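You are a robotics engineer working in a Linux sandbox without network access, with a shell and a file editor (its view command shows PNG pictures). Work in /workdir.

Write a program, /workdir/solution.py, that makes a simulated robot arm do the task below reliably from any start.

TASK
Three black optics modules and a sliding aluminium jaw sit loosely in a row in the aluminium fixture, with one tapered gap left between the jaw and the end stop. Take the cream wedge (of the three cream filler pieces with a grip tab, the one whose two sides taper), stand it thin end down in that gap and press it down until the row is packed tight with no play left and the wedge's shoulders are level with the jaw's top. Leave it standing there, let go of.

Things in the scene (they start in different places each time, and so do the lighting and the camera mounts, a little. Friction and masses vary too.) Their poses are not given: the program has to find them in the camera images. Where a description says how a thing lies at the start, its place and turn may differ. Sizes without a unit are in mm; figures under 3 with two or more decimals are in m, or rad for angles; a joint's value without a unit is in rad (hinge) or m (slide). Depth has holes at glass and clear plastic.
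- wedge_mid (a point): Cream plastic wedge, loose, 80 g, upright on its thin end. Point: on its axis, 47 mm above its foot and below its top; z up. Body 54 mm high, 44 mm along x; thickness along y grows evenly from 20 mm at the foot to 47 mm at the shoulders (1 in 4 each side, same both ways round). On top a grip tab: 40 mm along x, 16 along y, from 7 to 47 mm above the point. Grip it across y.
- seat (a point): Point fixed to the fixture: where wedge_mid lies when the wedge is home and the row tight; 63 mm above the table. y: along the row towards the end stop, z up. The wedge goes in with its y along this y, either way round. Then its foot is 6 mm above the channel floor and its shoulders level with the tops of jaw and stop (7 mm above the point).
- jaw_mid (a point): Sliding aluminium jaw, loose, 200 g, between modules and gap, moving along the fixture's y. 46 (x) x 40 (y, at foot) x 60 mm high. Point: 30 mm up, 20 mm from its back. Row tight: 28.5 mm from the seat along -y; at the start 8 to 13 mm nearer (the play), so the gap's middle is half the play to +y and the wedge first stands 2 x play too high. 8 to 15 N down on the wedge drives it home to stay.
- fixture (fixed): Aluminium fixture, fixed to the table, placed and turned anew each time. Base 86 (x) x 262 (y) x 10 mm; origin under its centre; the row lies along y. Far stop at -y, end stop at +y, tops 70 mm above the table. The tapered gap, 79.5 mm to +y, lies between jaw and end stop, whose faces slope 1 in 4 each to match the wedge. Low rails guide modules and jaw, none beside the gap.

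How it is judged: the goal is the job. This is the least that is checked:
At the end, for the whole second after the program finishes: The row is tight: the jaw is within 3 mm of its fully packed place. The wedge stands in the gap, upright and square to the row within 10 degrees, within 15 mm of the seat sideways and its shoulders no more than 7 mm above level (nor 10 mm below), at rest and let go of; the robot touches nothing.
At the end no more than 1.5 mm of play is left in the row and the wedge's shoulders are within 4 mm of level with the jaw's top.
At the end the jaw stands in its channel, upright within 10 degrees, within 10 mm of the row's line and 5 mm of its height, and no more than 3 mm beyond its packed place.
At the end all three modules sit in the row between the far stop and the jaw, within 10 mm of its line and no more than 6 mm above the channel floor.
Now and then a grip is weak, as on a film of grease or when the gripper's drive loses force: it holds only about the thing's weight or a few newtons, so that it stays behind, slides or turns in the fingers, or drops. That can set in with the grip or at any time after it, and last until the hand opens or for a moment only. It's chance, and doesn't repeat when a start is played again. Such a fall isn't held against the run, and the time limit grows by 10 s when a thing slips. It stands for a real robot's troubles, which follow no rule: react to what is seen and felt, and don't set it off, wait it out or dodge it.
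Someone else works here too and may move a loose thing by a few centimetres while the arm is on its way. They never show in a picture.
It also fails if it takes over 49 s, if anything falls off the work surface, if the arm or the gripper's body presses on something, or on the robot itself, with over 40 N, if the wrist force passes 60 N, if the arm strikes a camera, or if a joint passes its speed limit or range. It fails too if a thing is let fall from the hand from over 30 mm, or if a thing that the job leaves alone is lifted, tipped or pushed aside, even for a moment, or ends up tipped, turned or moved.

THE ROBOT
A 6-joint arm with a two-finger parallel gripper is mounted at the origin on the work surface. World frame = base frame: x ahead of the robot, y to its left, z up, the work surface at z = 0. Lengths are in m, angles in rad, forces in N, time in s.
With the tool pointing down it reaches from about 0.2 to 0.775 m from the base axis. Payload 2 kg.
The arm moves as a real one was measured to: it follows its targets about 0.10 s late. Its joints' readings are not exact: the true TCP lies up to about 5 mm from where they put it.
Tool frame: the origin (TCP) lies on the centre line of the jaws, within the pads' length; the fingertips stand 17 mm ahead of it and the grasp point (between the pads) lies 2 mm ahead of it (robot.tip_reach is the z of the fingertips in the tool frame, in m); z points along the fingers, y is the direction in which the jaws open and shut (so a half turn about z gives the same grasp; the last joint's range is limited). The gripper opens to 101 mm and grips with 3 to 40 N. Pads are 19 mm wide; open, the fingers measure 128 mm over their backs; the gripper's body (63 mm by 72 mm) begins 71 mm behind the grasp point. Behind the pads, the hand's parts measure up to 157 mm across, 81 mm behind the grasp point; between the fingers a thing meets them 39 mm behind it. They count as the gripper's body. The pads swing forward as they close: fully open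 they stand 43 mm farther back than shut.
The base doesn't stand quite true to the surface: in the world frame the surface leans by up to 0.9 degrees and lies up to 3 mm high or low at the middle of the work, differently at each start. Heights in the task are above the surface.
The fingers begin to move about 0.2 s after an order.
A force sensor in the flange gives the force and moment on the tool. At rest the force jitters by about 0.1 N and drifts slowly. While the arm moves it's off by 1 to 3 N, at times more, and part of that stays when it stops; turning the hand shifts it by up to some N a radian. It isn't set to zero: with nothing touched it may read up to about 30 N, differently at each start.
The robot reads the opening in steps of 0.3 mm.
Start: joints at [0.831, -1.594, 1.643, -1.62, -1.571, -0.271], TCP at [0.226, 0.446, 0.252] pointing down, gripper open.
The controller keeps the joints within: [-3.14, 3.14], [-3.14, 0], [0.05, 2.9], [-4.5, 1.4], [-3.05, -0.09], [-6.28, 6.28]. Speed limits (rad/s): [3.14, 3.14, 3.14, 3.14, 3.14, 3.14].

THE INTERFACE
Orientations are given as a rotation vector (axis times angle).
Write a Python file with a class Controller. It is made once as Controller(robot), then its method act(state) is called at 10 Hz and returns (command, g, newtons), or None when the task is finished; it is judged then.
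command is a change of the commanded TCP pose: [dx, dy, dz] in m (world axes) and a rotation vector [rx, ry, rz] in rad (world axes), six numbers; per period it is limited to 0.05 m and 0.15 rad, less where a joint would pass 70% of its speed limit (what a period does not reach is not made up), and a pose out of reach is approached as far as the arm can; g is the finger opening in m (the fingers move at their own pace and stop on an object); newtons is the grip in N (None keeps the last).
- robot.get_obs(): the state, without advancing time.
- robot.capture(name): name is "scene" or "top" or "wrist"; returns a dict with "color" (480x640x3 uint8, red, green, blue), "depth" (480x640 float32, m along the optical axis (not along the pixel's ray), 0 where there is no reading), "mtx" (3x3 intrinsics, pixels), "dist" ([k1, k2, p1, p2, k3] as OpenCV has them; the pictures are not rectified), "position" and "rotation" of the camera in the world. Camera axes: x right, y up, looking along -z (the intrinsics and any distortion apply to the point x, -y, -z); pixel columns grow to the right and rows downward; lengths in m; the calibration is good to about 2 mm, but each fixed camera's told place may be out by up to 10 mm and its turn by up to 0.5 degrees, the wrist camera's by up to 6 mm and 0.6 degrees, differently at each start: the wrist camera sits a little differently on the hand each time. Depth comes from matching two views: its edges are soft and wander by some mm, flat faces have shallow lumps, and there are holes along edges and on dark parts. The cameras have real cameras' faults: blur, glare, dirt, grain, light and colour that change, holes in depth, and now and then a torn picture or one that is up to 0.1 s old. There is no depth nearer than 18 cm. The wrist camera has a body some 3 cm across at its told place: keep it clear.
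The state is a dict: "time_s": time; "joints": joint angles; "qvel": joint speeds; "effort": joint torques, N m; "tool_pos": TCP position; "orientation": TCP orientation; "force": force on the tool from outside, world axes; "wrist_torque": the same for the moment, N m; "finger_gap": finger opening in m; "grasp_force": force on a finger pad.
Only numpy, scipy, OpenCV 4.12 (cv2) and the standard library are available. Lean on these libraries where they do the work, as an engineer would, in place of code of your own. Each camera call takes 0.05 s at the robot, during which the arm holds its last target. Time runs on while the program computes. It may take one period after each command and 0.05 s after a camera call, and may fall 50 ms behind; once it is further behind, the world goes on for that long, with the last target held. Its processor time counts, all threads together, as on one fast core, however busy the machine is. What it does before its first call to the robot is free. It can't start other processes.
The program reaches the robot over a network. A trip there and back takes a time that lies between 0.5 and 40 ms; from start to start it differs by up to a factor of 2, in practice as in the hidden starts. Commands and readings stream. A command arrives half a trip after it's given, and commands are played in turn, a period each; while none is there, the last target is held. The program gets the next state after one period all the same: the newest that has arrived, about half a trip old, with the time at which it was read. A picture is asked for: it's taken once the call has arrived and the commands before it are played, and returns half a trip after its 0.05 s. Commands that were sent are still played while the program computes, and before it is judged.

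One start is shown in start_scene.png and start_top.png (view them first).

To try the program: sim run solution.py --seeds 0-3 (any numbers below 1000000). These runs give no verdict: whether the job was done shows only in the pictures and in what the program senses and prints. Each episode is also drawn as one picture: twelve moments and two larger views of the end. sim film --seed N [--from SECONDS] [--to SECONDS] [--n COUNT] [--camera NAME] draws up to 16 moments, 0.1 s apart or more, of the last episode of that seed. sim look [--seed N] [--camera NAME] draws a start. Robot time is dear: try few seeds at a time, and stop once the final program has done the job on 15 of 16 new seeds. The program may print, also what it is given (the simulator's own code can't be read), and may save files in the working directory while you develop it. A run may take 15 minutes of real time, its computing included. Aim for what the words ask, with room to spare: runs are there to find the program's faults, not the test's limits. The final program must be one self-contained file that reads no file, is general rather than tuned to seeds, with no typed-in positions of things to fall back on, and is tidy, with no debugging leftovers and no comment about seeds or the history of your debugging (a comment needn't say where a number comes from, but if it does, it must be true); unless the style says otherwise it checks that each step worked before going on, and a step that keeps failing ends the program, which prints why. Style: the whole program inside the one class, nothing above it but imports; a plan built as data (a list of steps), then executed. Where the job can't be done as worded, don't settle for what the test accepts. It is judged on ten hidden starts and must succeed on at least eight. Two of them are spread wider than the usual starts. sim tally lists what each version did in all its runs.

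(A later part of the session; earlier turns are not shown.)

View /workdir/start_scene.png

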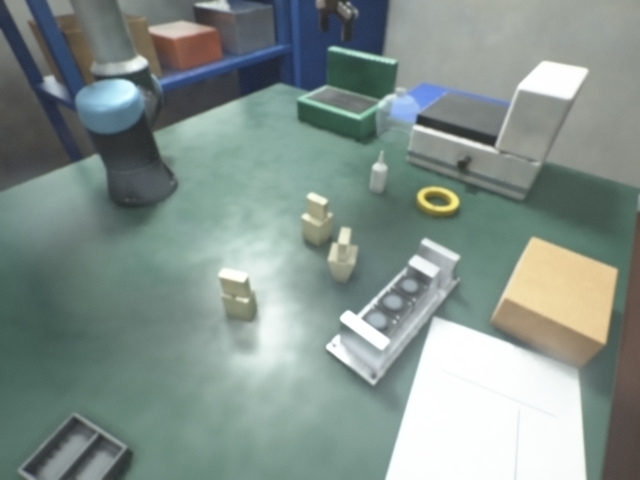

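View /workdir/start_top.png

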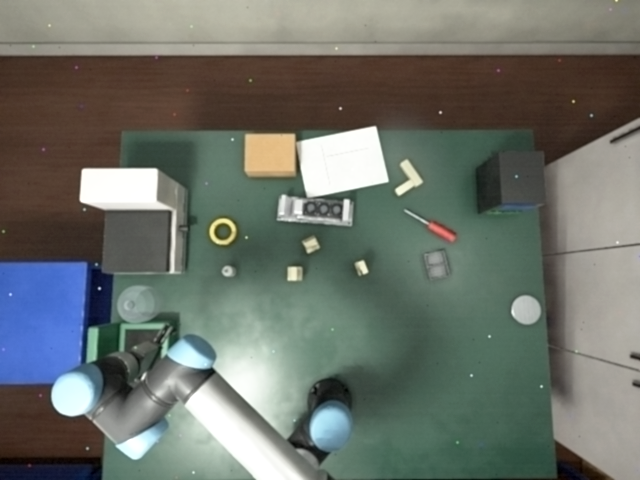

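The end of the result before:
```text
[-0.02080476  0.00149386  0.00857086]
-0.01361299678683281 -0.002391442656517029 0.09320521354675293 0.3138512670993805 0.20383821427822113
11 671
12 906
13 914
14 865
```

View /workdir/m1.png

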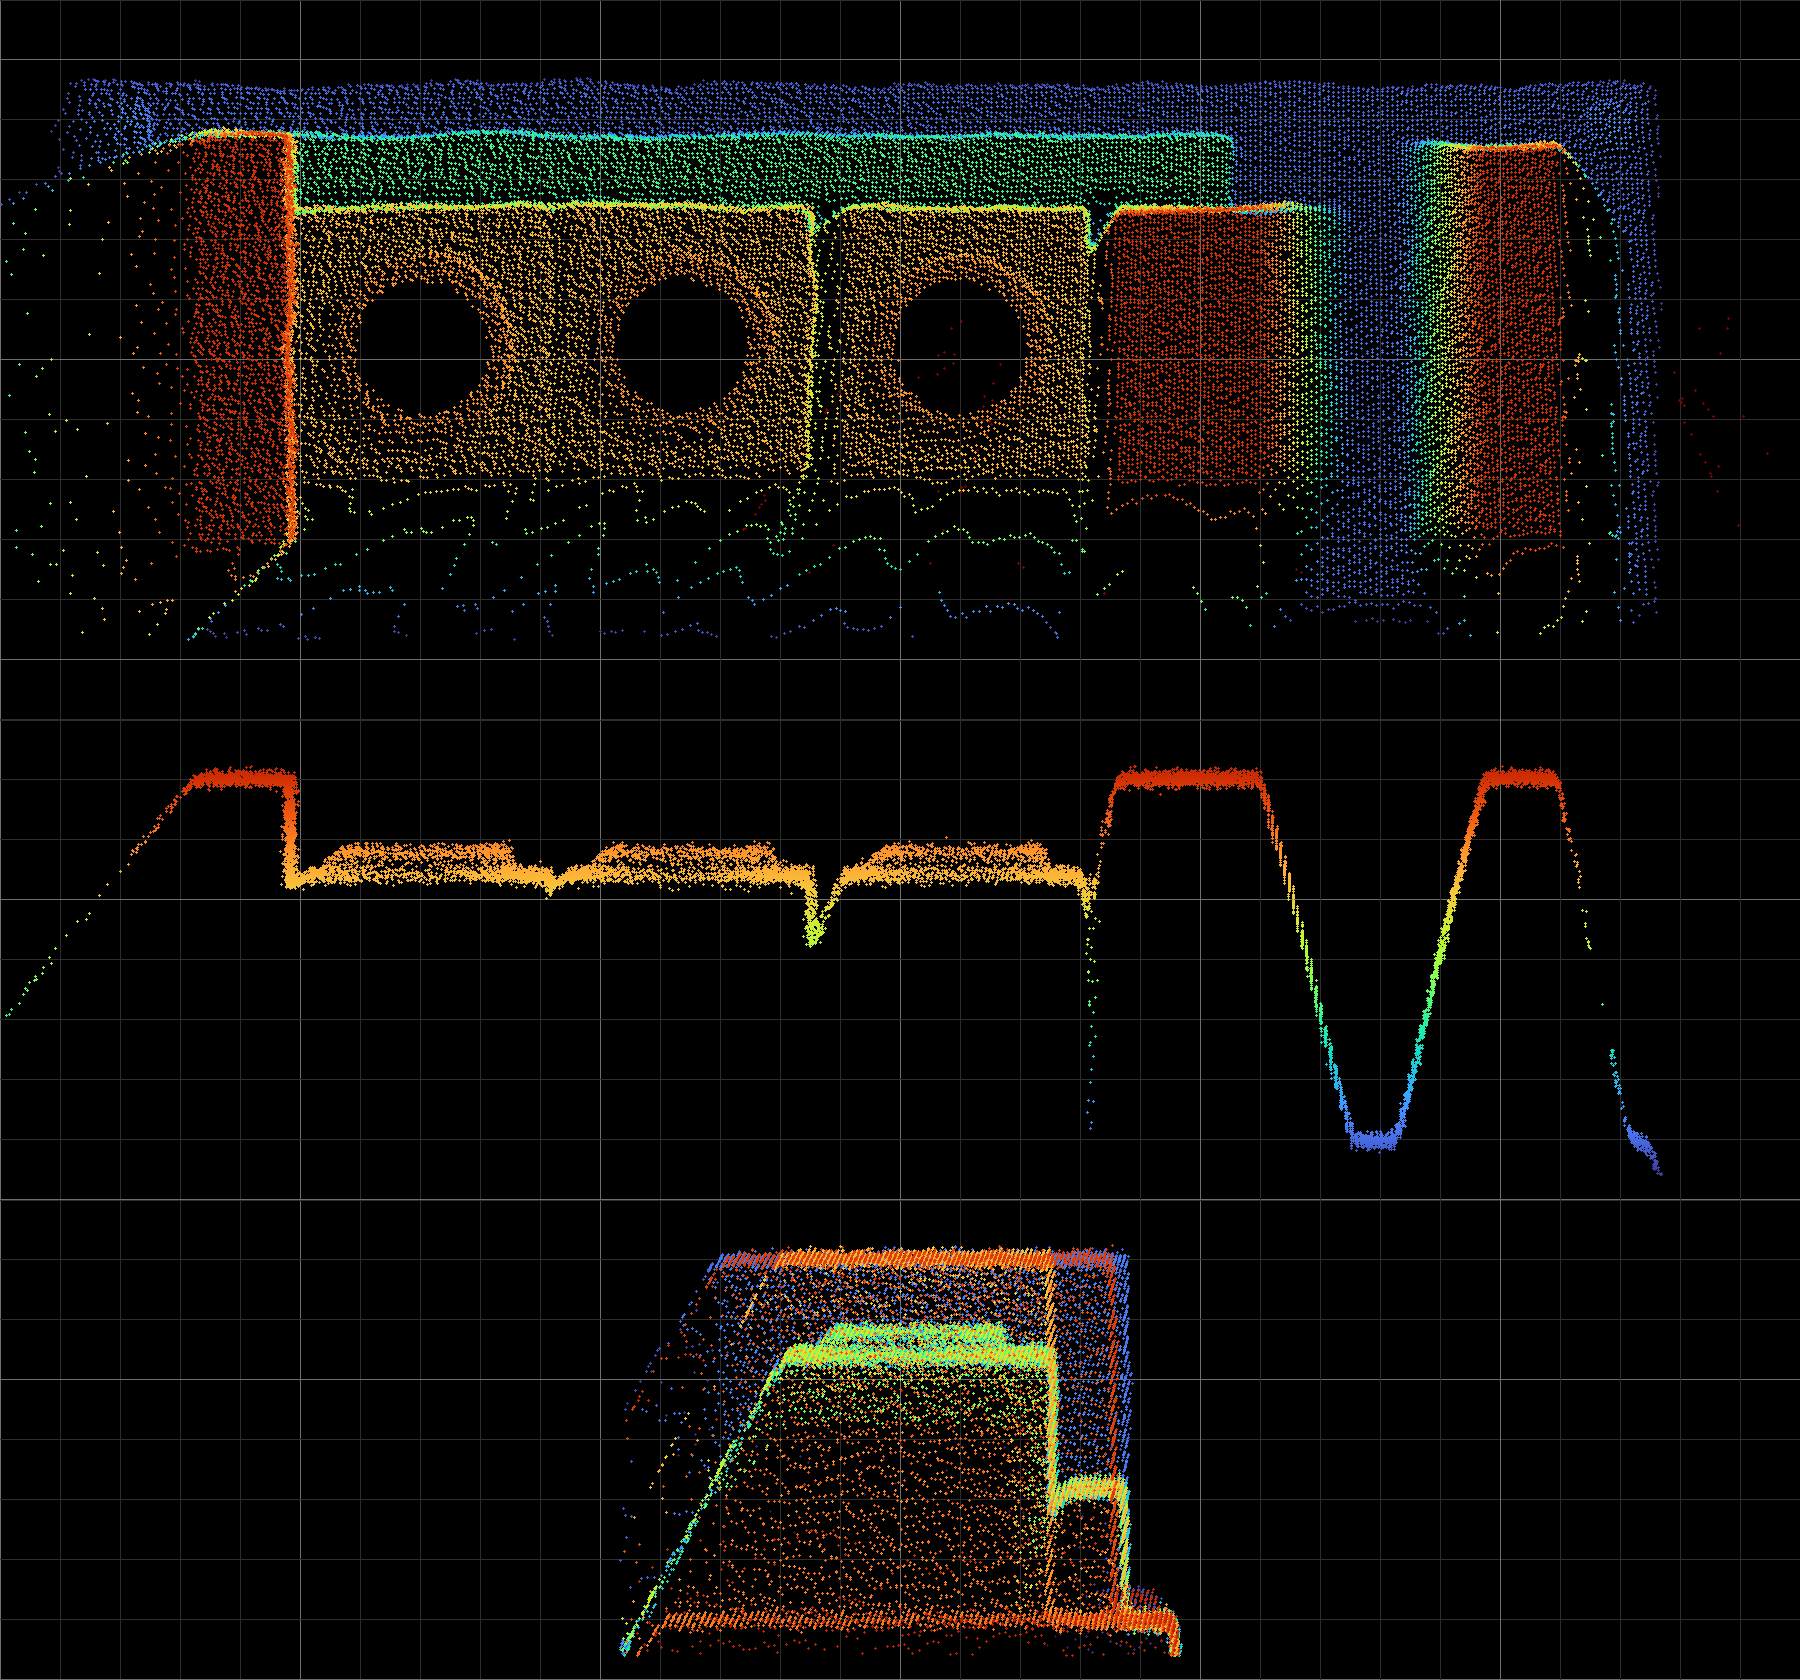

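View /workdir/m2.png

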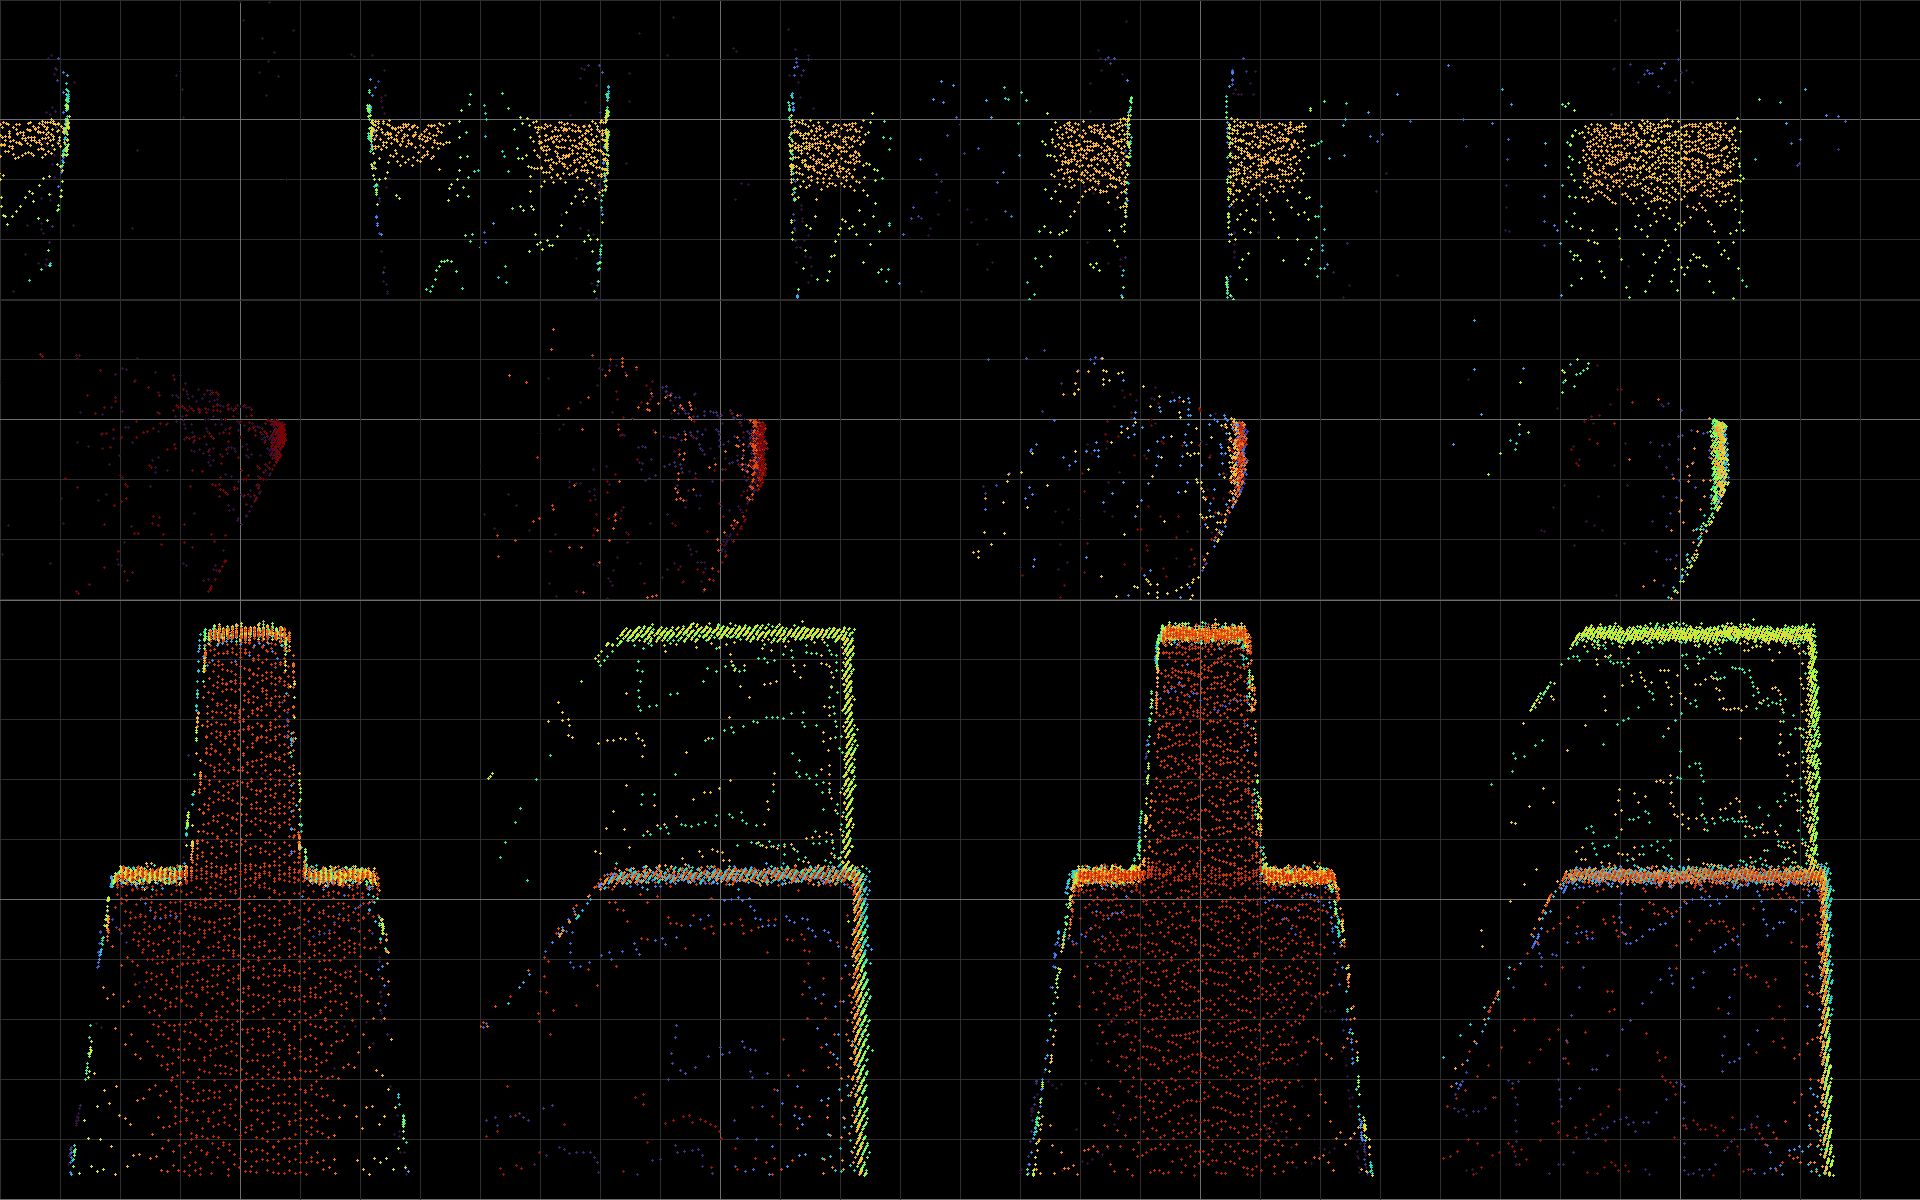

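```bash
cd /workdir; cat > solution.py <<'E'
import itertools
from types import SimpleNamespace

import cv2
import numpy as np
from scipy import ndimage
from scipy.optimize import least_squares
from scipy.spatial import ConvexHull, cKDTree
from scipy.spatial.transform import Rotation


class Controller:
    """Stands the wedge in the fixture's gap and presses it home.

    Poses are 4x4 matrices, lengths are in m. The wedge's frame lies at the
    middle of its foot, the fixture's under the middle of its base. Things are
    found by fitting their shapes to the depth pictures.
    """

    class Fault(Exception):
        """A step's check did not pass."""

    PERIOD = 0.1
    SHOULDER, TAB_TOP = 0.054, 0.094    # heights on the wedge
    SEAT = (0.0, 0.0795, 0.016)         # the wedge's foot when it is home
    SLOPE = 0.25
    GRIP = 40.0
    CARRY_HEIGHT = 0.195                # TCP: the wedge's foot clears the other fillers
    SET_FORCE, PRESS_FORCE, MOST_FORCE = 4.0, 20.0, 32.0
    FINGER_MARK = (0.0085, 0.0, 0.0150)  # shut fingertips as the wrist depth shows them

    # ------------------------------------------------------------------ plan

    def __init__(self, robot):
        self.robot = robot
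        # (name, action, step to go back to when its check fails, tries)
        self.plan = [
            ("survey", self.survey, "survey", 3),
            ("measure fixture", self.measure_fixture, "measure fixture", 3),
            ("find wedge", self.find_wedge, "find wedge", 3),
            ("reach", self.reach, "find wedge", 4),
            ("grip", self.grip, "find wedge", 3),
            ("lift", self.lift, "find wedge", 4),
            ("carry", self.carry, "find wedge", 3),
            ("press", self.press, "find wedge", 3),
            ("let go", self.let_go, "let go", 2),
            ("inspect", self.inspect, "find wedge", 4),
        ]
        self.wedge_shape = [
            self.prism(0.022, (-0.010, 0.010), (0, self.SHOULDER), (-0.0235, 0.0235)),
            self.prism(0.020, (-0.008, 0.008), (0.04, self.TAB_TOP)),
        ]
        self.fixed_shape = [
            self.prism(0.043, (-0.131, 0.131), (0, 0.010)),                     # base
            self.prism(0.0355, (-0.113, -0.096), (0, 0.070)),                   # far stop
            self.prism(0.0335, (0.0855, 0.116), (0, 0.070), (0.103, 0.116)),    # end stop
            self.prism(0.0355, (-0.100, 0.061), (0, 0.032)),                    # rails
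            self.prism(0.023, (-0.100, 0.040), (0, 0.054)),                     # modules
        ]
        self.packed_jaw = self.prism(0.023, (0.031, 0.071), (0.010, 0.070), (0.031, 0.056))
        # Sample points just inside the wedge, and in the room that its taper leaves free.
        grid = np.mgrid[-0.018:0.019:0.004, -0.02:0.021:0.002, 0.004:0.092:0.003].reshape(3, -1).T
        depth = self.distance(self.wedge_shape, grid)
        self.core = grid[(depth < -0.003) & (depth > -0.006)]
        self.undercut = grid[(depth > 0.004) & (grid[:, 2] < 0.03)]

        self.rays = {}
        self.camera_shift = np.zeros(3)
        self.state = self.target = None
        self.opening = 0.0
        self.fixture = self.wedge = self.held = self.view = None
        self.play = 0.0105
        self.leads = []
        self.steps = self.execute()

    def act(self, state):
        self.state = state
        return next(self.steps, None)

    def execute(self):
        self.target = self.tool()
        names = [step[0] for step in self.plan]
        failures = dict.fromkeys(names, 0)
        index = 0
        while index < len(self.plan):
            name, action, go_back_to, tries = self.plan[index]
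            try:
                yield from action()
                index += 1
            except self.Fault as fault:
                failures[name] += 1
                print(f"{self.state['time_s']:.1f} s, {name}: {fault}")
                if failures[name] >= tries:
                    print(f"Giving up: '{name}' failed {tries} times.")
                    return
                index = names.index(go_back_to)
        print(f"{self.state['time_s']:.1f} s: the wedge is home.")

    # ----------------------------------------------------------------- steps

    def survey(self):
        """Find the fixture and the fillers roughly with the fixed cameras."""
        yield from self.wait(1)
        top, scene = self.look("top"), self.look("scene")
        self.fixture = self.match_fixture(top)
        self.leads = self.filler_leads(scene, top)
        if not self.leads:
            raise self.Fault("no filler piece in sight")
        # What stands tall beside the work, less the arm itself, and the scene camera.
        tall = top.points[(top.height > 0.12) & (top.height < 0.4)]
        arm = np.linspace((0, 0), self.target[:2, 3], 10)
        tall = tall[cKDTree(arm).query(tall[:, :2])[0] > 0.2]
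        self.surroundings = np.vstack([tall[::3], scene.camera[:3, 3]])

    def measure_fixture(self):
        """Calibrate the wrist camera on the shut fingers; measure the fixture and the play."""
        self.opening = 0.0
        yield from self.travel(self.viewpoint(self.seat(), -0.015, 0.165))
        self.calibrate(self.look("wrist"))
        view = self.look("wrist")
        guess = self.fixture
        fits = [self.fit_fixture(view, guess @ self.pose(turn=(0, 0, yaw))) for yaw in (0, np.pi)]
        share, self.fixture, self.play = max(fits, key=lambda fit: fit[0])
        if share < 0.75 or not 0.004 < self.play < 0.017:
            self.fixture, self.play = (self.fixture if share > 0.6 else guess), 0.0105
            raise self.Fault(f"the fixture's shape fits only {share:.0%} of what is seen")
        if guess[:3, 1] @ self.fixture[:3, 1] < 0:
            raise self.Fault("the gap is at the other end")

    def find_wedge(self):
        """Look at each likely place from close by until the tapered piece is seen."""
        self.opening = 0.1
        if self.wedge is not None:
            return
        for lead, height in self.leads:
            yield from self.travel(self.viewpoint(lead, 0.06, height))
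            self.view = self.look("wrist")
            self.wedge = self.search(self.view)
            if self.wedge is not None:
                return
        self.leads = self.fresh_leads()
        raise self.Fault("the wedge is not where it was expected")

    def reach(self):
        """Put the open fingers round the tab, checking on the way that it is still there."""
        self.choose_grasp()
        self.opening = self.grasp.width + 0.04
        back_off = self.pose((0, 0, -0.055))
        yield from self.travel(self.wedge @ self.grasp.pose @ back_off)
        self.confirm_wedge(0.015)
        yield from self.move(self.wedge @ self.grasp.pose @ back_off, settle=False)
        try:
            yield from self.move(self.wedge @ self.grasp.pose, speed=0.1, guard=10.0)
            self.confirm_wedge(0.005)
        except self.Fault:
            yield from self.back_away()
            raise

    def grip(self):
        """Shut the fingers and check that they stop on the tab."""
        self.opening = 0.0
        yield from self.wait_for_fingers()
        self.held = np.linalg.inv(self.grasp.pose)
        if not self.holding():
            gap = self.state["finger_gap"]
            yield from self.back_away()
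            raise self.Fault(f"the fingers stopped at {gap * 1000:.0f} mm")

    def lift(self):
        """Raise the wedge a little and see that it comes along; if not, set it back."""
        if self.in_gap(self.wedge) and self.grasp.straight:
            return
        start, before = self.target, self.held
        yield from self.move(self.pose((0, 0, 0.015)) @ start, speed=0.1)
        slide = np.inf
        if self.holding() and self.measure_held():
            slide = np.linalg.norm((self.held - before)[:3, 3])
        if slide > 0.007:
            yield from self.lower_until_touch(start)
            yield from self.back_away()
            raise self.Fault("the wedge did not come up with the hand")

    def carry(self):
        """Bring the wedge over the gap and line it up by how it really sits in the hand."""
        if self.in_gap(self.wedge) and self.grasp.straight:
            return
        try:
            yield from self.travel(self.insertion_pose(0.085), self.CARRY_HEIGHT, self.check_hold)
            if not self.measure_held():
                raise self.Fault("the wedge cannot be made out in the hand")
        except self.Fault:
            if self.holding():
                raise
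            self.lose_wedge(self.tool(), 0.22)
            raise
        yield from self.move(self.insertion_pose(0.07), speed=0.1, watch=self.check_hold)

    def press(self):
        """Follow the end stop's slope down, giving way sideways, until the wedge stands firm."""
        goal = self.PRESS_FORCE if self.grasp.straight else self.SET_FORCE
        zero = self.state["force"].copy()
        if self.in_gap(self.wedge) and self.grasp.straight:
            self.grasp.seat = self.nearest_way_round(self.seat(), self.wedge)
            rise = (np.linalg.inv(self.seat()) @ self.wedge)[2, 3]
        else:
            rise = 2 * self.play + 0.012
            yield from self.move(self.insertion_pose(rise), speed=0.08, guard=8.0, settle=False)
        along, up = self.fixture[:3, 1], self.fixture[:3, 2]
        give, firm = 0.0, 0
        for _ in range(90):
            force = self.state["force"] - zero
            down, side = force @ up, force @ along
            limit = self.MOST_FORCE if self.grasp.straight and rise > 0.002 else goal
            firm = firm + 1 if down > limit - 2 else 0
            if firm >= 3 or rise < -0.02 or not self.holding():
                break
            fastest = 0.0015 if rise > 0.005 else 0.0006
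            rise -= np.clip((limit - down) * 0.00006, -0.0005, fastest)
            give += np.clip((side - np.clip(side, -1.5, 1.5)) * 0.00004, -0.0005, 0.0005)
            yield self.command(self.pose(along * give) @ self.insertion_pose(rise))

    def let_go(self):
        yield from self.back_away()
        if self.state["finger_gap"] < self.grasp.width + 0.01:
            raise self.Fault("the fingers did not open")

    def inspect(self):
        """See that the wedge stands square in the gap with its shoulders level."""
        self.opening = 0.1
        yield from self.travel(self.viewpoint(self.seat(), 0.0, 0.175))
        self.view = self.look("wrist")
        share, fixture, _ = self.fit_fixture(self.view, self.fixture)
        self.wedge = self.track(self.view, self.seat())
        if self.wedge is None:
            self.wedge = self.search(self.view)
        if self.wedge is None:
            self.lose_wedge(self.seat(), 0.22)
            raise self.Fault("the wedge is not in the gap")
        seat = (fixture if share > 0.6 else self.fixture) @ self.pose(self.SEAT)
        error = np.linalg.inv(self.nearest_way_round(seat, self.wedge)) @ self.wedge
        across, _, high = (error @ (0, 0, self.SHOULDER, 1))[:3] - (0, 0, self.SHOULDER)
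        askew = np.degrees(self.angle(error))
        report = f"{high * 1000:+.1f} mm from level, {across * 1000:+.1f} mm across, {askew:.1f} deg askew"
        if not self.in_gap(self.wedge) or abs(high) > 0.002 or abs(across) > 0.008 or askew > 5:
            raise self.Fault(f"the wedge is not home: {report}")
        print(f"Wedge: {report}.")

    # ------------------------------------------------------ handling the wedge

    def seat(self):
        return self.fixture @ self.pose(self.SEAT)

    def in_gap(self, wedge):
        """Whether the wedge stands in the gap well enough to be pressed as it is."""
        error = np.linalg.inv(self.nearest_way_round(self.seat(), wedge)) @ wedge
        return bool(np.all(np.abs(error[:3, 3]) < (0.015, 0.015, 0.04)) and self.angle(error) < 0.2)

    def insertion_pose(self, rise):
        """The tool pose that holds the wedge this far above home, in the middle of the gap."""
        aside = self.SLOPE * np.clip(rise, 0, 2 * self.play)
        shift = self.fixture[:3, :3] @ (0, aside, rise)
        return self.pose(shift) @ self.grasp.seat @ np.linalg.inv(self.held)

    def choose_grasp(self):
        """Choose how to hold the tab, and which way round the wedge goes in.

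        A standing wedge is gripped straight from above. A fallen one is gripped
        at a slant, so that the hand can stand it in the gap for a straight grip.
        """
        view = self.view
        others = view.points[(view.height > 0.008) & ~view.on_hand]
        others = others[self.distance(self.wedge_shape, self.local(self.wedge, others)) > 0.006]
        obstacles = cKDTree(np.vstack([others[::5], self.surroundings]))
        surroundings = cKDTree(self.surroundings)
        seats = [self.seat() @ self.pose(turn=(0, 0, yaw)) for yaw in (0, np.pi)]
        slants = np.radians([0, 30, -30, 40, -40, 50, -50, 60, -60])
        options = []
        for quarter, slant, seat in itertools.product(range(4), slants, seats):
            straight = slant == 0 and quarter % 2 == 0
            width = 0.040 if quarter % 2 else 0.016
            grasp = (self.pose((0, 0, 0.0755), (0, 0, quarter * np.pi / 2))
                     @ self.pose(turn=(0, slant, 0)) @ self.pose(turn=(np.pi, 0, 0)))
            pick, place = self.wedge @ grasp, self.pose((0, 0, 0.02)) @ seat @ grasp
            leans = np.arccos(np.clip([-pick[2, 2], -place[2, 2]], -1, 1))
            if leans.max() > 1.1 or not (self.reachable(pick) and self.reachable(place)):
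                continue
            room = min(self.clearance(pick, width + 0.04, obstacles, view.table),
                       self.clearance(place, width + 0.04, surroundings, view.table))
            twist = abs(self.heading(pick) - np.arctan2(pick[1, 3], pick[0, 3])) + abs(self.heading(place))
            cost = leans.max() + 0.05 * twist + (0 if straight else 0.5) + 100 * max(0.003 - room, 0)
            options.append((cost, SimpleNamespace(pose=grasp, width=width, straight=straight, seat=seat)))
        if not options:
            self.lose_wedge(self.wedge, 0.2)
            raise self.Fault("the wedge lies where the hand cannot take it")
        self.grasp = min(options, key=lambda option: option[0])[1]

    @staticmethod
    def reachable(tool):
        wrist = tool[:3, 3] - 0.33 * tool[:3, 2]
        return np.hypot(*wrist[:2]) > 0.22 and np.linalg.norm(wrist - (0, 0, 0.09)) < 0.85

    def clearance(self, tool, opening, obstacles, table):
        """Least room round the hand, taken as balls: fingers, links, body, camera and wrist."""
        half = opening / 2
        balls = [(0, side * y, z, radius) for side in (-1, 1) for y, z, radius in
                 ((half + 0.006, 0, 0.009), (half + 0.008, -0.02, 0.011),
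                  (half + 0.012, -0.045, 0.016), (0.035, -0.08, 0.022))]
        balls += [(0, 0, -0.105, 0.04), (0, 0, -0.16, 0.045), (0, 0, -0.22, 0.05),
                  (0.096, 0, -0.156, 0.03), (0, 0, -0.33, 0.15)]
        balls = np.array(balls)
        centres = self.world(tool, balls[:, :3])
        room = np.minimum(obstacles.query(centres)[0], self.local(table, centres)[:, 2])
        return (room - balls[:, 3]).min()

    def confirm_wedge(self, tolerance):
        """Measure the wedge again; fail if it has gone or moved by more than the tolerance."""
        self.view = self.look("wrist")
        before, now = self.wedge, self.track(self.view, self.wedge)
        if now is None:
            self.lose_wedge(before, 0.17)
            raise self.Fault("the wedge is no longer there")
        self.wedge = now
        change = np.linalg.inv(before @ self.grasp.pose) @ now @ self.grasp.pose
        if np.linalg.norm(change[:3, 3]) > tolerance or self.angle(change) > 25 * tolerance:
            raise self.Fault("the wedge has moved")

    def lose_wedge(self, near, height):
        self.wedge = None
        self.leads = [(near, height)]

    def holding(self):
        return abs(self.state["finger_gap"] - self.grasp.width) < 0.006

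    def check_hold(self):
        if not self.holding():
            raise self.Fault("the wedge has dropped")

    def measure_held(self):
        """Update the wedge's pose in the hand from the wrist camera."""
        for _ in range(2):
            view = self.look("wrist")
            wedge = self.track(view, view.tool @ self.held)
            if wedge is not None:
                self.held = np.linalg.inv(view.tool) @ wedge
                return True
        return False

    def lower_until_touch(self, goal):
        try:
            yield from self.move(goal, speed=0.025, guard=4.0)
        except self.Fault:
            pass

    def back_away(self):
        """Open the fingers and draw them back clear of the tab."""
        self.opening = self.grasp.width + 0.04
        yield from self.wait_for_fingers()
        yield from self.move(self.target @ self.pose((0, 0, -0.055)), speed=0.2, settle=False)
        if self.wedge is not None:
            self.lose_wedge(self.wedge, 0.17)

    # ---------------------------------------------------------------- motion

    def tool(self):
        return self.pose(self.state["tool_pos"], self.state["orientation"])

    def command(self, goal):
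        shift = goal[:3, 3] - self.target[:3, 3]
        turn = Rotation.from_matrix(goal[:3, :3] @ self.target[:3, :3].T).as_rotvec()
        self.target = goal
        return np.r_[shift, turn], self.opening, self.GRIP

    def wait(self, periods):
        for _ in range(periods):
            yield self.command(self.target)

    def wait_for_fingers(self):
        yield from self.wait(4)
        for _ in range(12):
            gap = self.state["finger_gap"]
            yield from self.wait(1)
            if abs(self.state["finger_gap"] - gap) < 0.0005:
                return

    def viewpoint(self, thing, offset, height):
        """A pose looking down on a thing, with the camera on its side away from the base."""
        place = thing[:3, 3]
        yaw = bearing = np.arctan2(place[1], place[0])
        if thing[2, 2] > 0.9:
            yaw += (np.arctan2(thing[1, 0], thing[0, 0]) - bearing + np.pi / 2) % np.pi - np.pi / 2
        spot = place[:2] + offset * np.array([np.cos(yaw), np.sin(yaw)])
        spot *= np.clip(np.linalg.norm(spot), 0.28, 0.73) / np.linalg.norm(spot)
        return self.pose((*spot, height), (0, 0, yaw)) @ self.pose(turn=(np.pi, 0, 0))

    def travel(self, goal, height=0.15, watch=None):
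        """Move to a distant pose: up to a safe height, across, and down."""
        if np.linalg.norm((goal - self.target)[:2, 3]) > 0.08 or abs(goal[2, 2] - self.target[2, 2]) > 0.05:
            for corner in (self.target, goal):
                if corner[2, 3] < height - 0.005:
                    above = self.pose((0, 0, height - corner[2, 3])) @ corner
                    yield from self.move(above, watch=watch, settle=False)
        yield from self.move(goal, watch=watch)

    def move(self, goal, speed=0.35, guard=None, watch=None, settle=True):
        """Move smoothly in a straight line; stop and fail if the force changes by more than guard."""
        zero = self.state["force"].copy()

        def check():
            if watch:
                watch()
            if guard and np.linalg.norm(self.state["force"] - zero) > guard:
                raise self.Fault("the hand met something on its way")

        for _ in range(3):
            start, end = self.unpack(self.target), self.unpack(goal)
            length, turn = np.linalg.norm((end - start)[:3]), np.linalg.norm((end - start)[3:])
            duration = max(1.5 * length / speed, 1.5 * turn / 1.2, np.sqrt(6 * length / 1.5))
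            count = int(np.ceil(duration / self.PERIOD))
            for share in np.linspace(0, 1, count + 1)[1:]:
                yield self.command(self.pack(start + (end - start) * share ** 2 * (3 - 2 * share)))
                check()
            if not settle:
                return
            for waited in range(8):
                yield from self.wait(1)
                check()
                if waited >= 2 and np.abs(self.state["qvel"]).max() < 0.01:
                    break
            # What the controller has cut from the commands is made up in another pass.
            error = np.linalg.inv(goal) @ self.tool()
            if np.linalg.norm(error[:3, 3]) < 0.001 and self.angle(error) < 0.005:
                return
            self.target = self.tool()

    def unpack(self, tool):
        """A tool pose as place, lean from the vertical and heading: blends without winding the wrist."""
        axis = np.cross((0, 0, -1), tool[:3, 2])
        lean = axis / np.sinc(np.arccos(np.clip(-tool[2, 2], -1, 1)) / np.pi)
        ahead = Rotation.from_rotvec(-lean).apply(tool[:3, 0])
        return np.r_[tool[:3, 3], lean[:2], np.arctan2(ahead[1], ahead[0])]

    def pack(self, values):
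        return (self.pose(values[:3], (*values[3:5], 0)) @ self.pose(turn=(0, 0, values[5]))
                @ self.pose(turn=(np.pi, 0, 0)))

    def heading(self, tool):
        return self.unpack(tool)[5]

    # ---------------------------------------------------------------- vision

    def look(self, name):
        """Take a depth picture and turn it into points with their heights above the table."""
        shot = self.robot.capture(name)
        depth, matrix, distortion = shot["depth"], np.array(shot["mtx"]), np.array(shot["dist"])
        if name not in self.rays:
            pixels = np.indices(depth.shape, dtype=np.float32)[::-1].reshape(2, -1).T
            flat = cv2.undistortPoints(pixels[:, None].copy(), matrix, distortion)[:, 0]
            self.rays[name] = np.c_[flat, np.ones(len(flat))].reshape(*depth.shape, 3)
        tool = self.tool()
        camera = self.pose(shot["position"], shot["rotation"]) @ self.pose(turn=(np.pi, 0, 0))
        if name == "wrist":
            camera[:3, 3] += tool[:3, :3] @ self.camera_shift
        good = depth > 0
        if name != "top":
            # Soft depth edges trail points through the air: drop the steepest slopes.
            filled = np.where(good, depth, cv2.medianBlur(depth, 3))
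            slope = np.hypot(cv2.Sobel(filled, -1, 1, 0), cv2.Sobel(filled, -1, 0, 1)) / 8
            good &= slope * matrix[0, 0] < 5 * depth
        points = self.world(camera, self.rays[name][good] * depth[good, None])
        table = self.fit_table(points[::40])
        height = (points - table[:3, 3]) @ table[:3, 2]
        points, height = points[height > 0.006], height[height > 0.006]
        x, y, z = self.local(tool, points).T
        beside = np.abs(y) - self.state["finger_gap"] / 2
        on_hand = (z < -0.03) | ((np.abs(x) < 0.014) & (beside > -0.002) & (beside < 0.018) & (z < 0.019))
        return SimpleNamespace(points=points, height=height, on_hand=on_hand & (np.hypot(x, y) < 0.09),
                               table=table, tool=tool, camera=camera, depth=depth, matrix=matrix,
                               distortion=distortion)

    def fit_table(self, points):
        reach = np.hypot(points[:, 0], points[:, 1])
        points = points[(np.abs(points[:, 2]) < 0.04) & (reach < 0.85)]
        if len(points) < 100:
            raise self.Fault("the table is not in the picture")
        design = np.c_[points[:, :2], np.ones(len(points))]
        plane = np.array([0, 0, np.median(points[:, 2])])
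        for band in (0.015, 0.008, 0.005, 0.003):
            near = np.abs(design @ plane - points[:, 2]) < band
            plane = np.linalg.lstsq(design[near], points[near, 2], rcond=None)[0]
        return self.pose((0, 0, plane[2]), (plane[1], -plane[0], 0))

    def calibrate(self, view):
        """Shift the wrist camera so that it sees the shut fingertips where they are."""
        tips = self.local(view.tool, view.points)
        tips = tips[np.all(np.abs(tips - self.FINGER_MARK) < (0.012, 0.026, 0.025), axis=1)]
        if len(tips) < 60:
            return
        face = np.median(tips[:, 0])
        tips = tips[np.abs(tips[:, 0] - face) < 0.0015]
        left, right = np.percentile(tips[:, 1], (3, 97))
        if 0.016 < right - left < 0.03:
            seen = (face, (left + right) / 2, np.percentile(tips[:, 2], 97))
            self.camera_shift = np.clip(self.camera_shift + self.FINGER_MARK - seen, -0.009, 0.009)

    def fixture_shape(self, play):
        jaw = self.packed_jaw.copy()
        jaw[:, 3] -= jaw[:, 1] * play
        return self.fixed_shape + [jaw]

    def match_fixture(self, top):
        """Slide the fixture's relief, at every heading, over the top camera's height map."""
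        cell, span, half = 0.005, 0.9, 30
        size = int(2 * span / cell)
        spots = self.local(top.table, top.points)
        spots = spots[np.all(np.abs(spots[:, :2]) < span - cell, axis=1)]
        relief = np.zeros((size, size), np.float32)
        np.maximum.at(relief, tuple(((spots[:, :2] + span) / cell).round().astype(int).T), spots[:, 2])
        relief = cv2.morphologyEx(np.minimum(relief, 0.12), cv2.MORPH_CLOSE, np.ones((2, 2)))[size // 2:]
        grid = np.mgrid[-half:half + 1, -half:half + 1, 0:15].transpose(1, 2, 3, 0) * cell
        solid = self.distance(self.fixture_shape(self.play), grid.reshape(-1, 3)) < 0.001
        model = (solid.reshape(grid.shape[:3]) * grid[..., 2]).max(axis=2).astype(np.float32)
        outline = cv2.dilate((model > 0).astype(np.float32), np.ones((5, 5)))
        best = (np.inf,)
        for degrees in range(0, 360, 6):
            turn = cv2.getRotationMatrix2D((half, half), degrees, 1)
            template, mask = (cv2.warpAffine(image, turn, model.shape) for image in (model, outline))
            misfit = cv2.matchTemplate(relief, template, cv2.TM_SQDIFF, mask=mask)
            least, _, (column, row), _ = cv2.minMaxLoc(misfit)
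            best = min(best, (least, (row + half) * cell, (column + half) * cell - span, degrees))
        least, x, y, degrees = best
        if least > 0.4 * (model ** 2).sum():
            raise self.Fault("the fixture is not in sight")
        return top.table @ self.pose((x, y, 0), (0, 0, np.radians(degrees)))

    def fit_fixture(self, view, guess):
        """Fit the fixture on the table, and its jaw. Returns (share of points explained, pose, play)."""
        flat = np.linalg.inv(view.table) @ guess
        values = np.array([flat[0, 3], flat[1, 3], 0, np.arctan2(flat[1, 0], flat[0, 0]), self.play])
        points = self.local(view.table, view.points[~view.on_hand][::7])

        def placed(values):
            return self.pose(values[:3], (0, 0, values[3]))

        def misfit(values, points):
            return self.distance(self.fixture_shape(values[4]), self.local(placed(values), points))

        for margin, scale, count in ((0.03, 0.006, 500), (0.01, 0.0015, 2000)):
            box = np.abs(self.local(placed(values), points)) < (0.043 + margin, 0.131 + margin, 0.08)
            near = self.thin(points[box.all(axis=1)], count)
            if len(near) < 100:
                return 0.0, guess, self.play
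            values = least_squares(misfit, values, args=(near,), loss="cauchy", f_scale=scale,
                                   x_scale=(1, 1, 1, 10, 1), ftol=1e-3, max_nfev=20).x
        return np.mean(np.abs(misfit(values, near)) < 0.0025), view.table @ placed(values), values[4]

    def loose_points(self, view, margin=0.004):
        """The points, and their heights, that are neither hand nor fixture."""
        keep = ~view.on_hand & (view.height < 0.25)
        spots = self.local(self.fixture, view.points)
        near = keep & np.all(np.abs(spots) < (0.07, 0.16, 0.09), axis=1)
        shape = self.fixture_shape(self.play) + [self.packed_jaw]
        keep[near] = self.distance(shape, spots[near]) > margin
        return view.points[keep], view.height[keep]

    @staticmethod
    def clusters(points, cell):
        """Index arrays of the groups of points that touch when seen from above."""
        index = np.flatnonzero(np.hypot(points[:, 0], points[:, 1]) < 0.85)
        if not len(index):
            return []
        cells = ((points[index, :2] + 0.85) / cell).astype(int)
        occupied = np.zeros(cells.max(axis=0) + 1, bool)
        occupied[tuple(cells.T)] = True
        labels = ndimage.label(occupied, np.ones((3, 3)))[0][tuple(cells.T)]
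        return [index[group] for group, in ndimage.value_indices(labels).values()]

    def standing_pieces(self, view, margin):
        """Rough poses of the things that end on top in something like a grip tab."""
        points, height = self.loose_points(view, margin)
        points, height = points[height > 0.076], height[height > 0.076]
        poses = []
        for group in self.clusters(points, 0.006):
            top = np.percentile(height[group], 90)
            tab = self.local(view.table, points[group[height[group] > top - 0.015]])
            centre, sides, degrees = cv2.minAreaRect(tab[:, :2].astype(np.float32))
            if len(tab) >= 8 and 0.022 < max(sides) < 0.06 and min(sides) < 0.035 and top < 0.15:
                yaw = np.radians(degrees + (90 if sides[0] < sides[1] else 0))
                poses.append(view.table @ self.pose((*centre, top - self.TAB_TOP), (0, 0, yaw)))
        return poses

    def filler_leads(self, scene, top):
        """Places to look for a standing wedge, the likeliest first."""
        ranked = []
        for guess in self.standing_pieces(scene, 0.02):
            fit = self.fit_wedge(scene, self.loose_points(scene, 0.02)[0], guess)
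            ranked.append((fit.taper + fit.share - 3 * fit.hollow, fit.pose if fit.share > 0.6 else guess))
        for guess in self.standing_pieces(top, 0.02):
            if all(np.linalg.norm((guess - pose)[:2, 3]) > 0.04 for _, pose in ranked):
                ranked.append((0.9, guess))
        return [(pose, 0.165) for _, pose in sorted(ranked, key=lambda lead: -lead[0])]

    def fresh_leads(self):
        """Ask the fixed cameras again; failing that, look round the fixture."""
        scene = self.look("scene")
        wedge = self.search(scene)
        if wedge is not None:
            return [(wedge, 0.2)]
        round_fixture = [self.pose((x, y, 0)) @ self.fixture for x, y in ((0, 0), (-0.2, -0.15), (-0.2, 0.1))]
        return [(pose, 0.26) for pose in round_fixture]

    def search(self, view):
        """The wedge's pose, standing or fallen, anywhere in the picture; or None."""
        points, height = self.loose_points(view)
        for guess in self.standing_pieces(view, 0.004):
            fit = self.fit_wedge(view, points, guess)
            if fit.matches and fit.taper > 0.1:
                return fit.pose
            if abs(self.local(view.table, guess[:3, 3])[2]) < 0.008:
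                apart = np.linalg.norm(points[:, :2] - guess[:2, 3], axis=1) > 0.036
                points, height = points[apart], height[apart]
        points, height = points[height > 0.012], height[height > 0.012]
        rests = ((0, np.pi / 2, 0), (np.pi / 2 - np.arctan(self.SLOPE), 0, 0))   # on an end, on a side
        for group in self.clusters(points, 0.004):
            blob = self.local(view.table, points[group])
            top = np.percentile(blob[:, 2], 97)
            centre, sides, degrees = cv2.minAreaRect(blob[:, :2].astype(np.float32))
            if len(blob) < 100 or not (0.035 < top < 0.14 and 0.055 < max(sides) < 0.13):
                continue
            fits = []
            for rest, quarter in itertools.product(rests, range(4)):
                guess = (view.table @ self.pose((*centre, top - 0.022), (0, 0, np.radians(degrees + 90 * quarter)))
                         @ self.pose(turn=rest) @ self.pose((0, 0, -self.TAB_TOP / 2)))
                fits.append(self.fit_wedge(view, points[group], guess))
            fit = max(fits, key=lambda fit: fit.share - 3 * fit.hollow)
            if fit.matches and fit.taper > 0.1:
                return fit.pose
        return None

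    def track(self, view, guess):
        """The wedge's pose near a guess, or None."""
        fit = self.fit_wedge(view, self.loose_points(view)[0], guess)
        return fit.pose if fit.matches else None

    def fit_wedge(self, view, points, guess):
        """Fit the wedge's shape to the points near a guess, and rate the fit.

        share: of the points round it, those on its surface; hollow: of its inside, what the
        camera sees through; taper: the same for the room beside its foot, solid in a block.
        """
        middle = self.pose((0, 0, self.TAB_TOP / 2))
        points = self.thin(points[np.linalg.norm(points - (guess @ middle)[:3, 3], axis=1) < 0.09], 3000)
        pose = guess

        def misfit(values, spots):
            moved = Rotation.from_rotvec(values[3:]).apply(spots - values[:3], inverse=True)
            stay = values * (0.02, 0.02, 0.02, 0.01, 0.01, 0.002)
            return np.r_[self.distance(self.wedge_shape, moved + middle[:3, 3]), stay]

        for margin, scale, count in ((0.03, 0.006, 200), (0.012, 0.0015, 800)):
            near = points[self.distance(self.wedge_shape, self.local(pose, points)) < margin]
            if len(near) < 60:
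                return SimpleNamespace(pose=guess, share=0.0, hollow=1.0, taper=0.0, matches=False)
            values = least_squares(misfit, np.zeros(6), args=(self.local(pose @ middle, self.thin(near, count)),),
                                   loss="cauchy", f_scale=scale, x_scale=(1, 1, 1, 30, 30, 30),
                                   ftol=1e-3, max_nfev=15).x
            pose = pose @ middle @ self.pose(values[:3], values[3:]) @ np.linalg.inv(middle)
        share = np.mean(np.abs(self.distance(self.wedge_shape, self.local(pose, near))) < 0.003)
        hollow, taper = (self.seen_through(view, self.world(pose, part)) for part in (self.core, self.undercut))
        return SimpleNamespace(pose=pose, share=share, hollow=hollow, taper=taper,
                               matches=share > 0.8 and hollow < 0.06)

    def seen_through(self, view, points):
        """The share of these points that the camera looks past, so that they must be empty."""
        spots = self.local(view.camera, points)
        pixels = cv2.projectPoints(spots, np.zeros(3), np.zeros(3), view.matrix, view.distortion)[0][:, 0]
        depth = ndimage.map_coordinates(view.depth, pixels.T[::-1], order=0)
        return np.mean(depth > spots[:, 2] + 0.001)

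    # -------------------------------------------------------------- geometry

    @staticmethod
    def prism(half_x, foot_y, z, top_y=None):
        """The planes of a block whose extent along y may differ between foot and top."""
        corners = [(x, y, level) for x in (-half_x, half_x)
                   for level, extent in zip(z, (foot_y, top_y or foot_y)) for y in extent]
        return np.unique(ConvexHull(corners).equations.round(9), axis=0)

    @staticmethod
    def distance(shape, points):
        """Signed distance from a shape made of convex parts, negative inside."""
        return np.min([(part[:, :3] @ points.T + part[:, 3:]).max(axis=0) for part in shape], axis=0)

    @staticmethod
    def pose(place=(0, 0, 0), turn=(0, 0, 0)):
        matrix = np.eye(4)
        matrix[:3, :3] = cv2.Rodrigues(np.array(turn, float))[0]
        matrix[:3, 3] = place
        return matrix

    @staticmethod
    def world(pose, points):
        return points @ pose[:3, :3].T + pose[:3, 3]

    @staticmethod
    def local(pose, points):
        return (points - pose[:3, 3]) @ pose[:3, :3]

    @staticmethod
    def angle(pose):
        return Rotation.from_matrix(pose[:3, :3]).magnitude()

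    @staticmethod
    def thin(points, count):
        return points[::len(points) // count + 1]

    def nearest_way_round(self, pose, like):
        return pose if pose[:3, 0] @ like[:3, 0] > 0 else pose @ self.pose(turn=(0, 0, np.pi))
E
cat > off.py <<'E'
import pickle,time,numpy as np
from solution import Controller
np.set_printoptions(precision=4,suppress=True,linewidth=160)
class Rb:
    def capture(s,n): return s.c
rb=Rb(); C=Controller(rb)
def look(e):
    rb.c=e[1]; C.state=e[2]; return C.look(e[0])
def ps(T): return np.r_[T[:3,3]*1000,np.degrees([np.arctan2(T[1,0],T[0,0]),np.arcsin(T[2,0]),np.arcsin(T[2,1])])].round(1)
E
cat > t1.py <<'E'
from off import *
d=pickle.load(open('data/p1.pkl','rb'))
t=time.process_time()
def T(m):
    global t; print('   [%s %.2f]'%(m,time.process_time()-t)); t=time.process_time()
top,scene=look(d[0]),look(d[1]); T('look')
C.fixture=C.match_fixture(top); print(ps(C.fixture)); T('match')
f=C.fit_wedge
def fw(*a):
    r=f(*a); print('    fit',ps(r.pose),'%.2f %.2f %.2f'%(r.share,r.hollow,r.taper)); return r
C.fit_wedge=fw
print([ps(p) for p,h in C.filler_leads(scene,top)]); T('leads')
C.calibrate(look(d[14])); print(C.camera_shift); T('cal')
for i in (5,6,7):
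    v=look(d[i]); T('look')
    for y in (0,np.pi):
        r=C.fit_fixture(v,C.fixture@C.pose(turn=(0,0,y))); print(r[0],ps(r[1]),r[2]); T('fit')
for e in d[8:14]+pickle.load(open('data/p0.pkl','rb'))[5:]:
    w=C.search(look(e)); print(None if w is None else ps(w)); T('search')
E
OMP_NUM_THREADS=1 python3 t1.py
```

```text
   [look 0.83]
[654.9 140.   -5.9  18.   -0.7   0.6]
   [match 2.16]
    fit [ 389.1 -246.1   -2.6   63.7   -0.1    0.3] 1.00 0.00 0.49
    fit [422.  151.1  -1.5  -2.6  -0.2   3.6] 0.86 0.05 0.19
    fit [493.1  30.3  -3.2 177.   -0.1   5.8] 0.95 0.00 0.46
[array([ 389.1, -246.1,   -2.6,   63.7,   -0.1,    0.3]), array([493.1,  30.3,  -3.2, 177. ,  -0.1,   5.8]), array([218.5, 661.6, -11.6, 142.8,   0.9,   0.2]), array([422. , 151.1,  -1.5,  -2.6,  -0.2,   3.6])]
   [leads 0.17]
[ 0.0015  0.0032 -0.009 ]
   [cal 0.25]
   [look 0.06]
0.9385159010600707 [652.9 126.9   4.2  15.7  -1.1   0.4] 0.010336354627181977
   [fit 0.04]
0.67773851590106 [ 651.6  131.2    4.2 -163.6    1.1   -0.4] 0.02899611849887937
   [fit 0.11]
   [look 0.06]
0.927960057061341 [653.3 126.6   4.3  15.7  -1.1   0.4] 0.009841125893707262
   [fit 0.05]
0.6654778887303852 [ 651.8  131.2    4.5 -163.6    1.1   -0.4] 0.012603567088750883
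   [fit 0.07]
   [look 0.06]
0.9521094640820981 [653.  126.2   4.8  15.7  -1.1   0.4] 0.010074529584075639
   [fit 0.04]
0.7115165336374002 [ 651.8  130.6    4.9 -163.5    1.1   -0.4] 0.028074162632276495
   [fit 0.07]
    fit [ 384.1 -243.9    8.8   64.2   -0.4    1.4] 1.00 0.00 0.19
[ 384.1 -243.9    8.8   64.2   -0.4    1.4]
   [search 0.30]
    fit [ 385.  -243.3    9.    63.4   -0.1    1. ] 1.00 0.00 0.07
None
   [search 0.09]
    fit [ 384.7 -243.4    9.1   64.5   -0.5    1. ] 1.00 0.00 0.06
None
   [search 0.09]
    fit [ 383.  -242.3    9.1   64.2   -0.2    0.9] 1.00 0.00 0.07
None
   [search 0.09]
    fit [ 385.2 -243.3    9.    64.4   -0.2    1.1] 1.00 0.00 0.05
None
   [search 0.10]
    fit [ 385.4 -243.6    9.1   63.8   -0.3    0.8] 1.00 0.00 0.07
None
   [search 0.09]
    fit [414.1 148.7   7.9 177.9   1.1  -0.5] 1.00 0.18 0.85
    fit [485.3  42.7   6.  178.1   1.5  -1.2] 0.96 0.00 0.01
None
   [search 0.16]
    fit [ 381.1 -241.5    7.3   62.2   -0.6    0.8] 1.00 0.00 0.23
[ 381.1 -241.5    7.3   62.2   -0.6    0.8]
   [search 0.08]
    fit [414.8 154.    9.  175.9   0.8  -1.3] 0.92 0.10 0.58
    fit [485.8  43.7   6.9 176.    1.3   0.1] 0.99 0.00 0.00
    fit [ 341.2 -205.6   -3.1  -24.7  -45.9    1.5] 0.85 0.43 0.32
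    fit [ 425.1 -250.8   56.5  -21.2  -75.9    2.1] 0.84 0.17 0.40
    fit [ 392.6 -223.3   48.6  -21.2  -80.1    9.9] 0.67 0.01 0.22
    fit [ 365.8 -220.4   21.5  -25.5  -43.8   11.2] 0.93 0.12 0.64
    fit [ 348.7 -257.1   25.6  152.7   47.2   30.9] 0.66 0.23 0.30
    fit [ 328.7 -201.9   28.3  157.8   75.6   -0.8] 0.81 0.69 1.00
    fit [ 414.6 -260.1   30.  -118.4    0.6   65.8] 0.87 0.24 0.32
    fit [ 414.7 -260.    30.3 -118.3    0.2   66.1] 0.87 0.24 0.32
    fit [565.7 147.3  59.9 170.  -87.7   0.7] 0.87 0.79 1.00
    fit [634.6  97.   60.7  -5.  -81.4  -8. ] 0.95 0.36 0.50
    fit [661.5 168.4  64.6  15.3 -82.5   0.2] 0.87 0.37 0.00
    fit [603.  195.8  60.3  33.3 -79.6   9.2] 0.94 0.85 0.49
    fit [587.9 178.9  43.2  51.4   7.   69.8] 0.93 0.56 0.89
    fit [583.3 176.9  45.3  56.4   2.   74.6] 0.92 0.58 0.94
    fit [611.1 118.4  44.4 178.7  -5.9  72.9] 0.94 0.66 0.65
    fit [647.3 182.2  49.8 -46.8   2.3  80.7] 0.92 0.47 0.00
None
   [search 0.92]
    fit [417.2 155.1   8.9 176.1   1.1  -1.9] 0.87 0.07 0.49
None
   [search 0.10]
```

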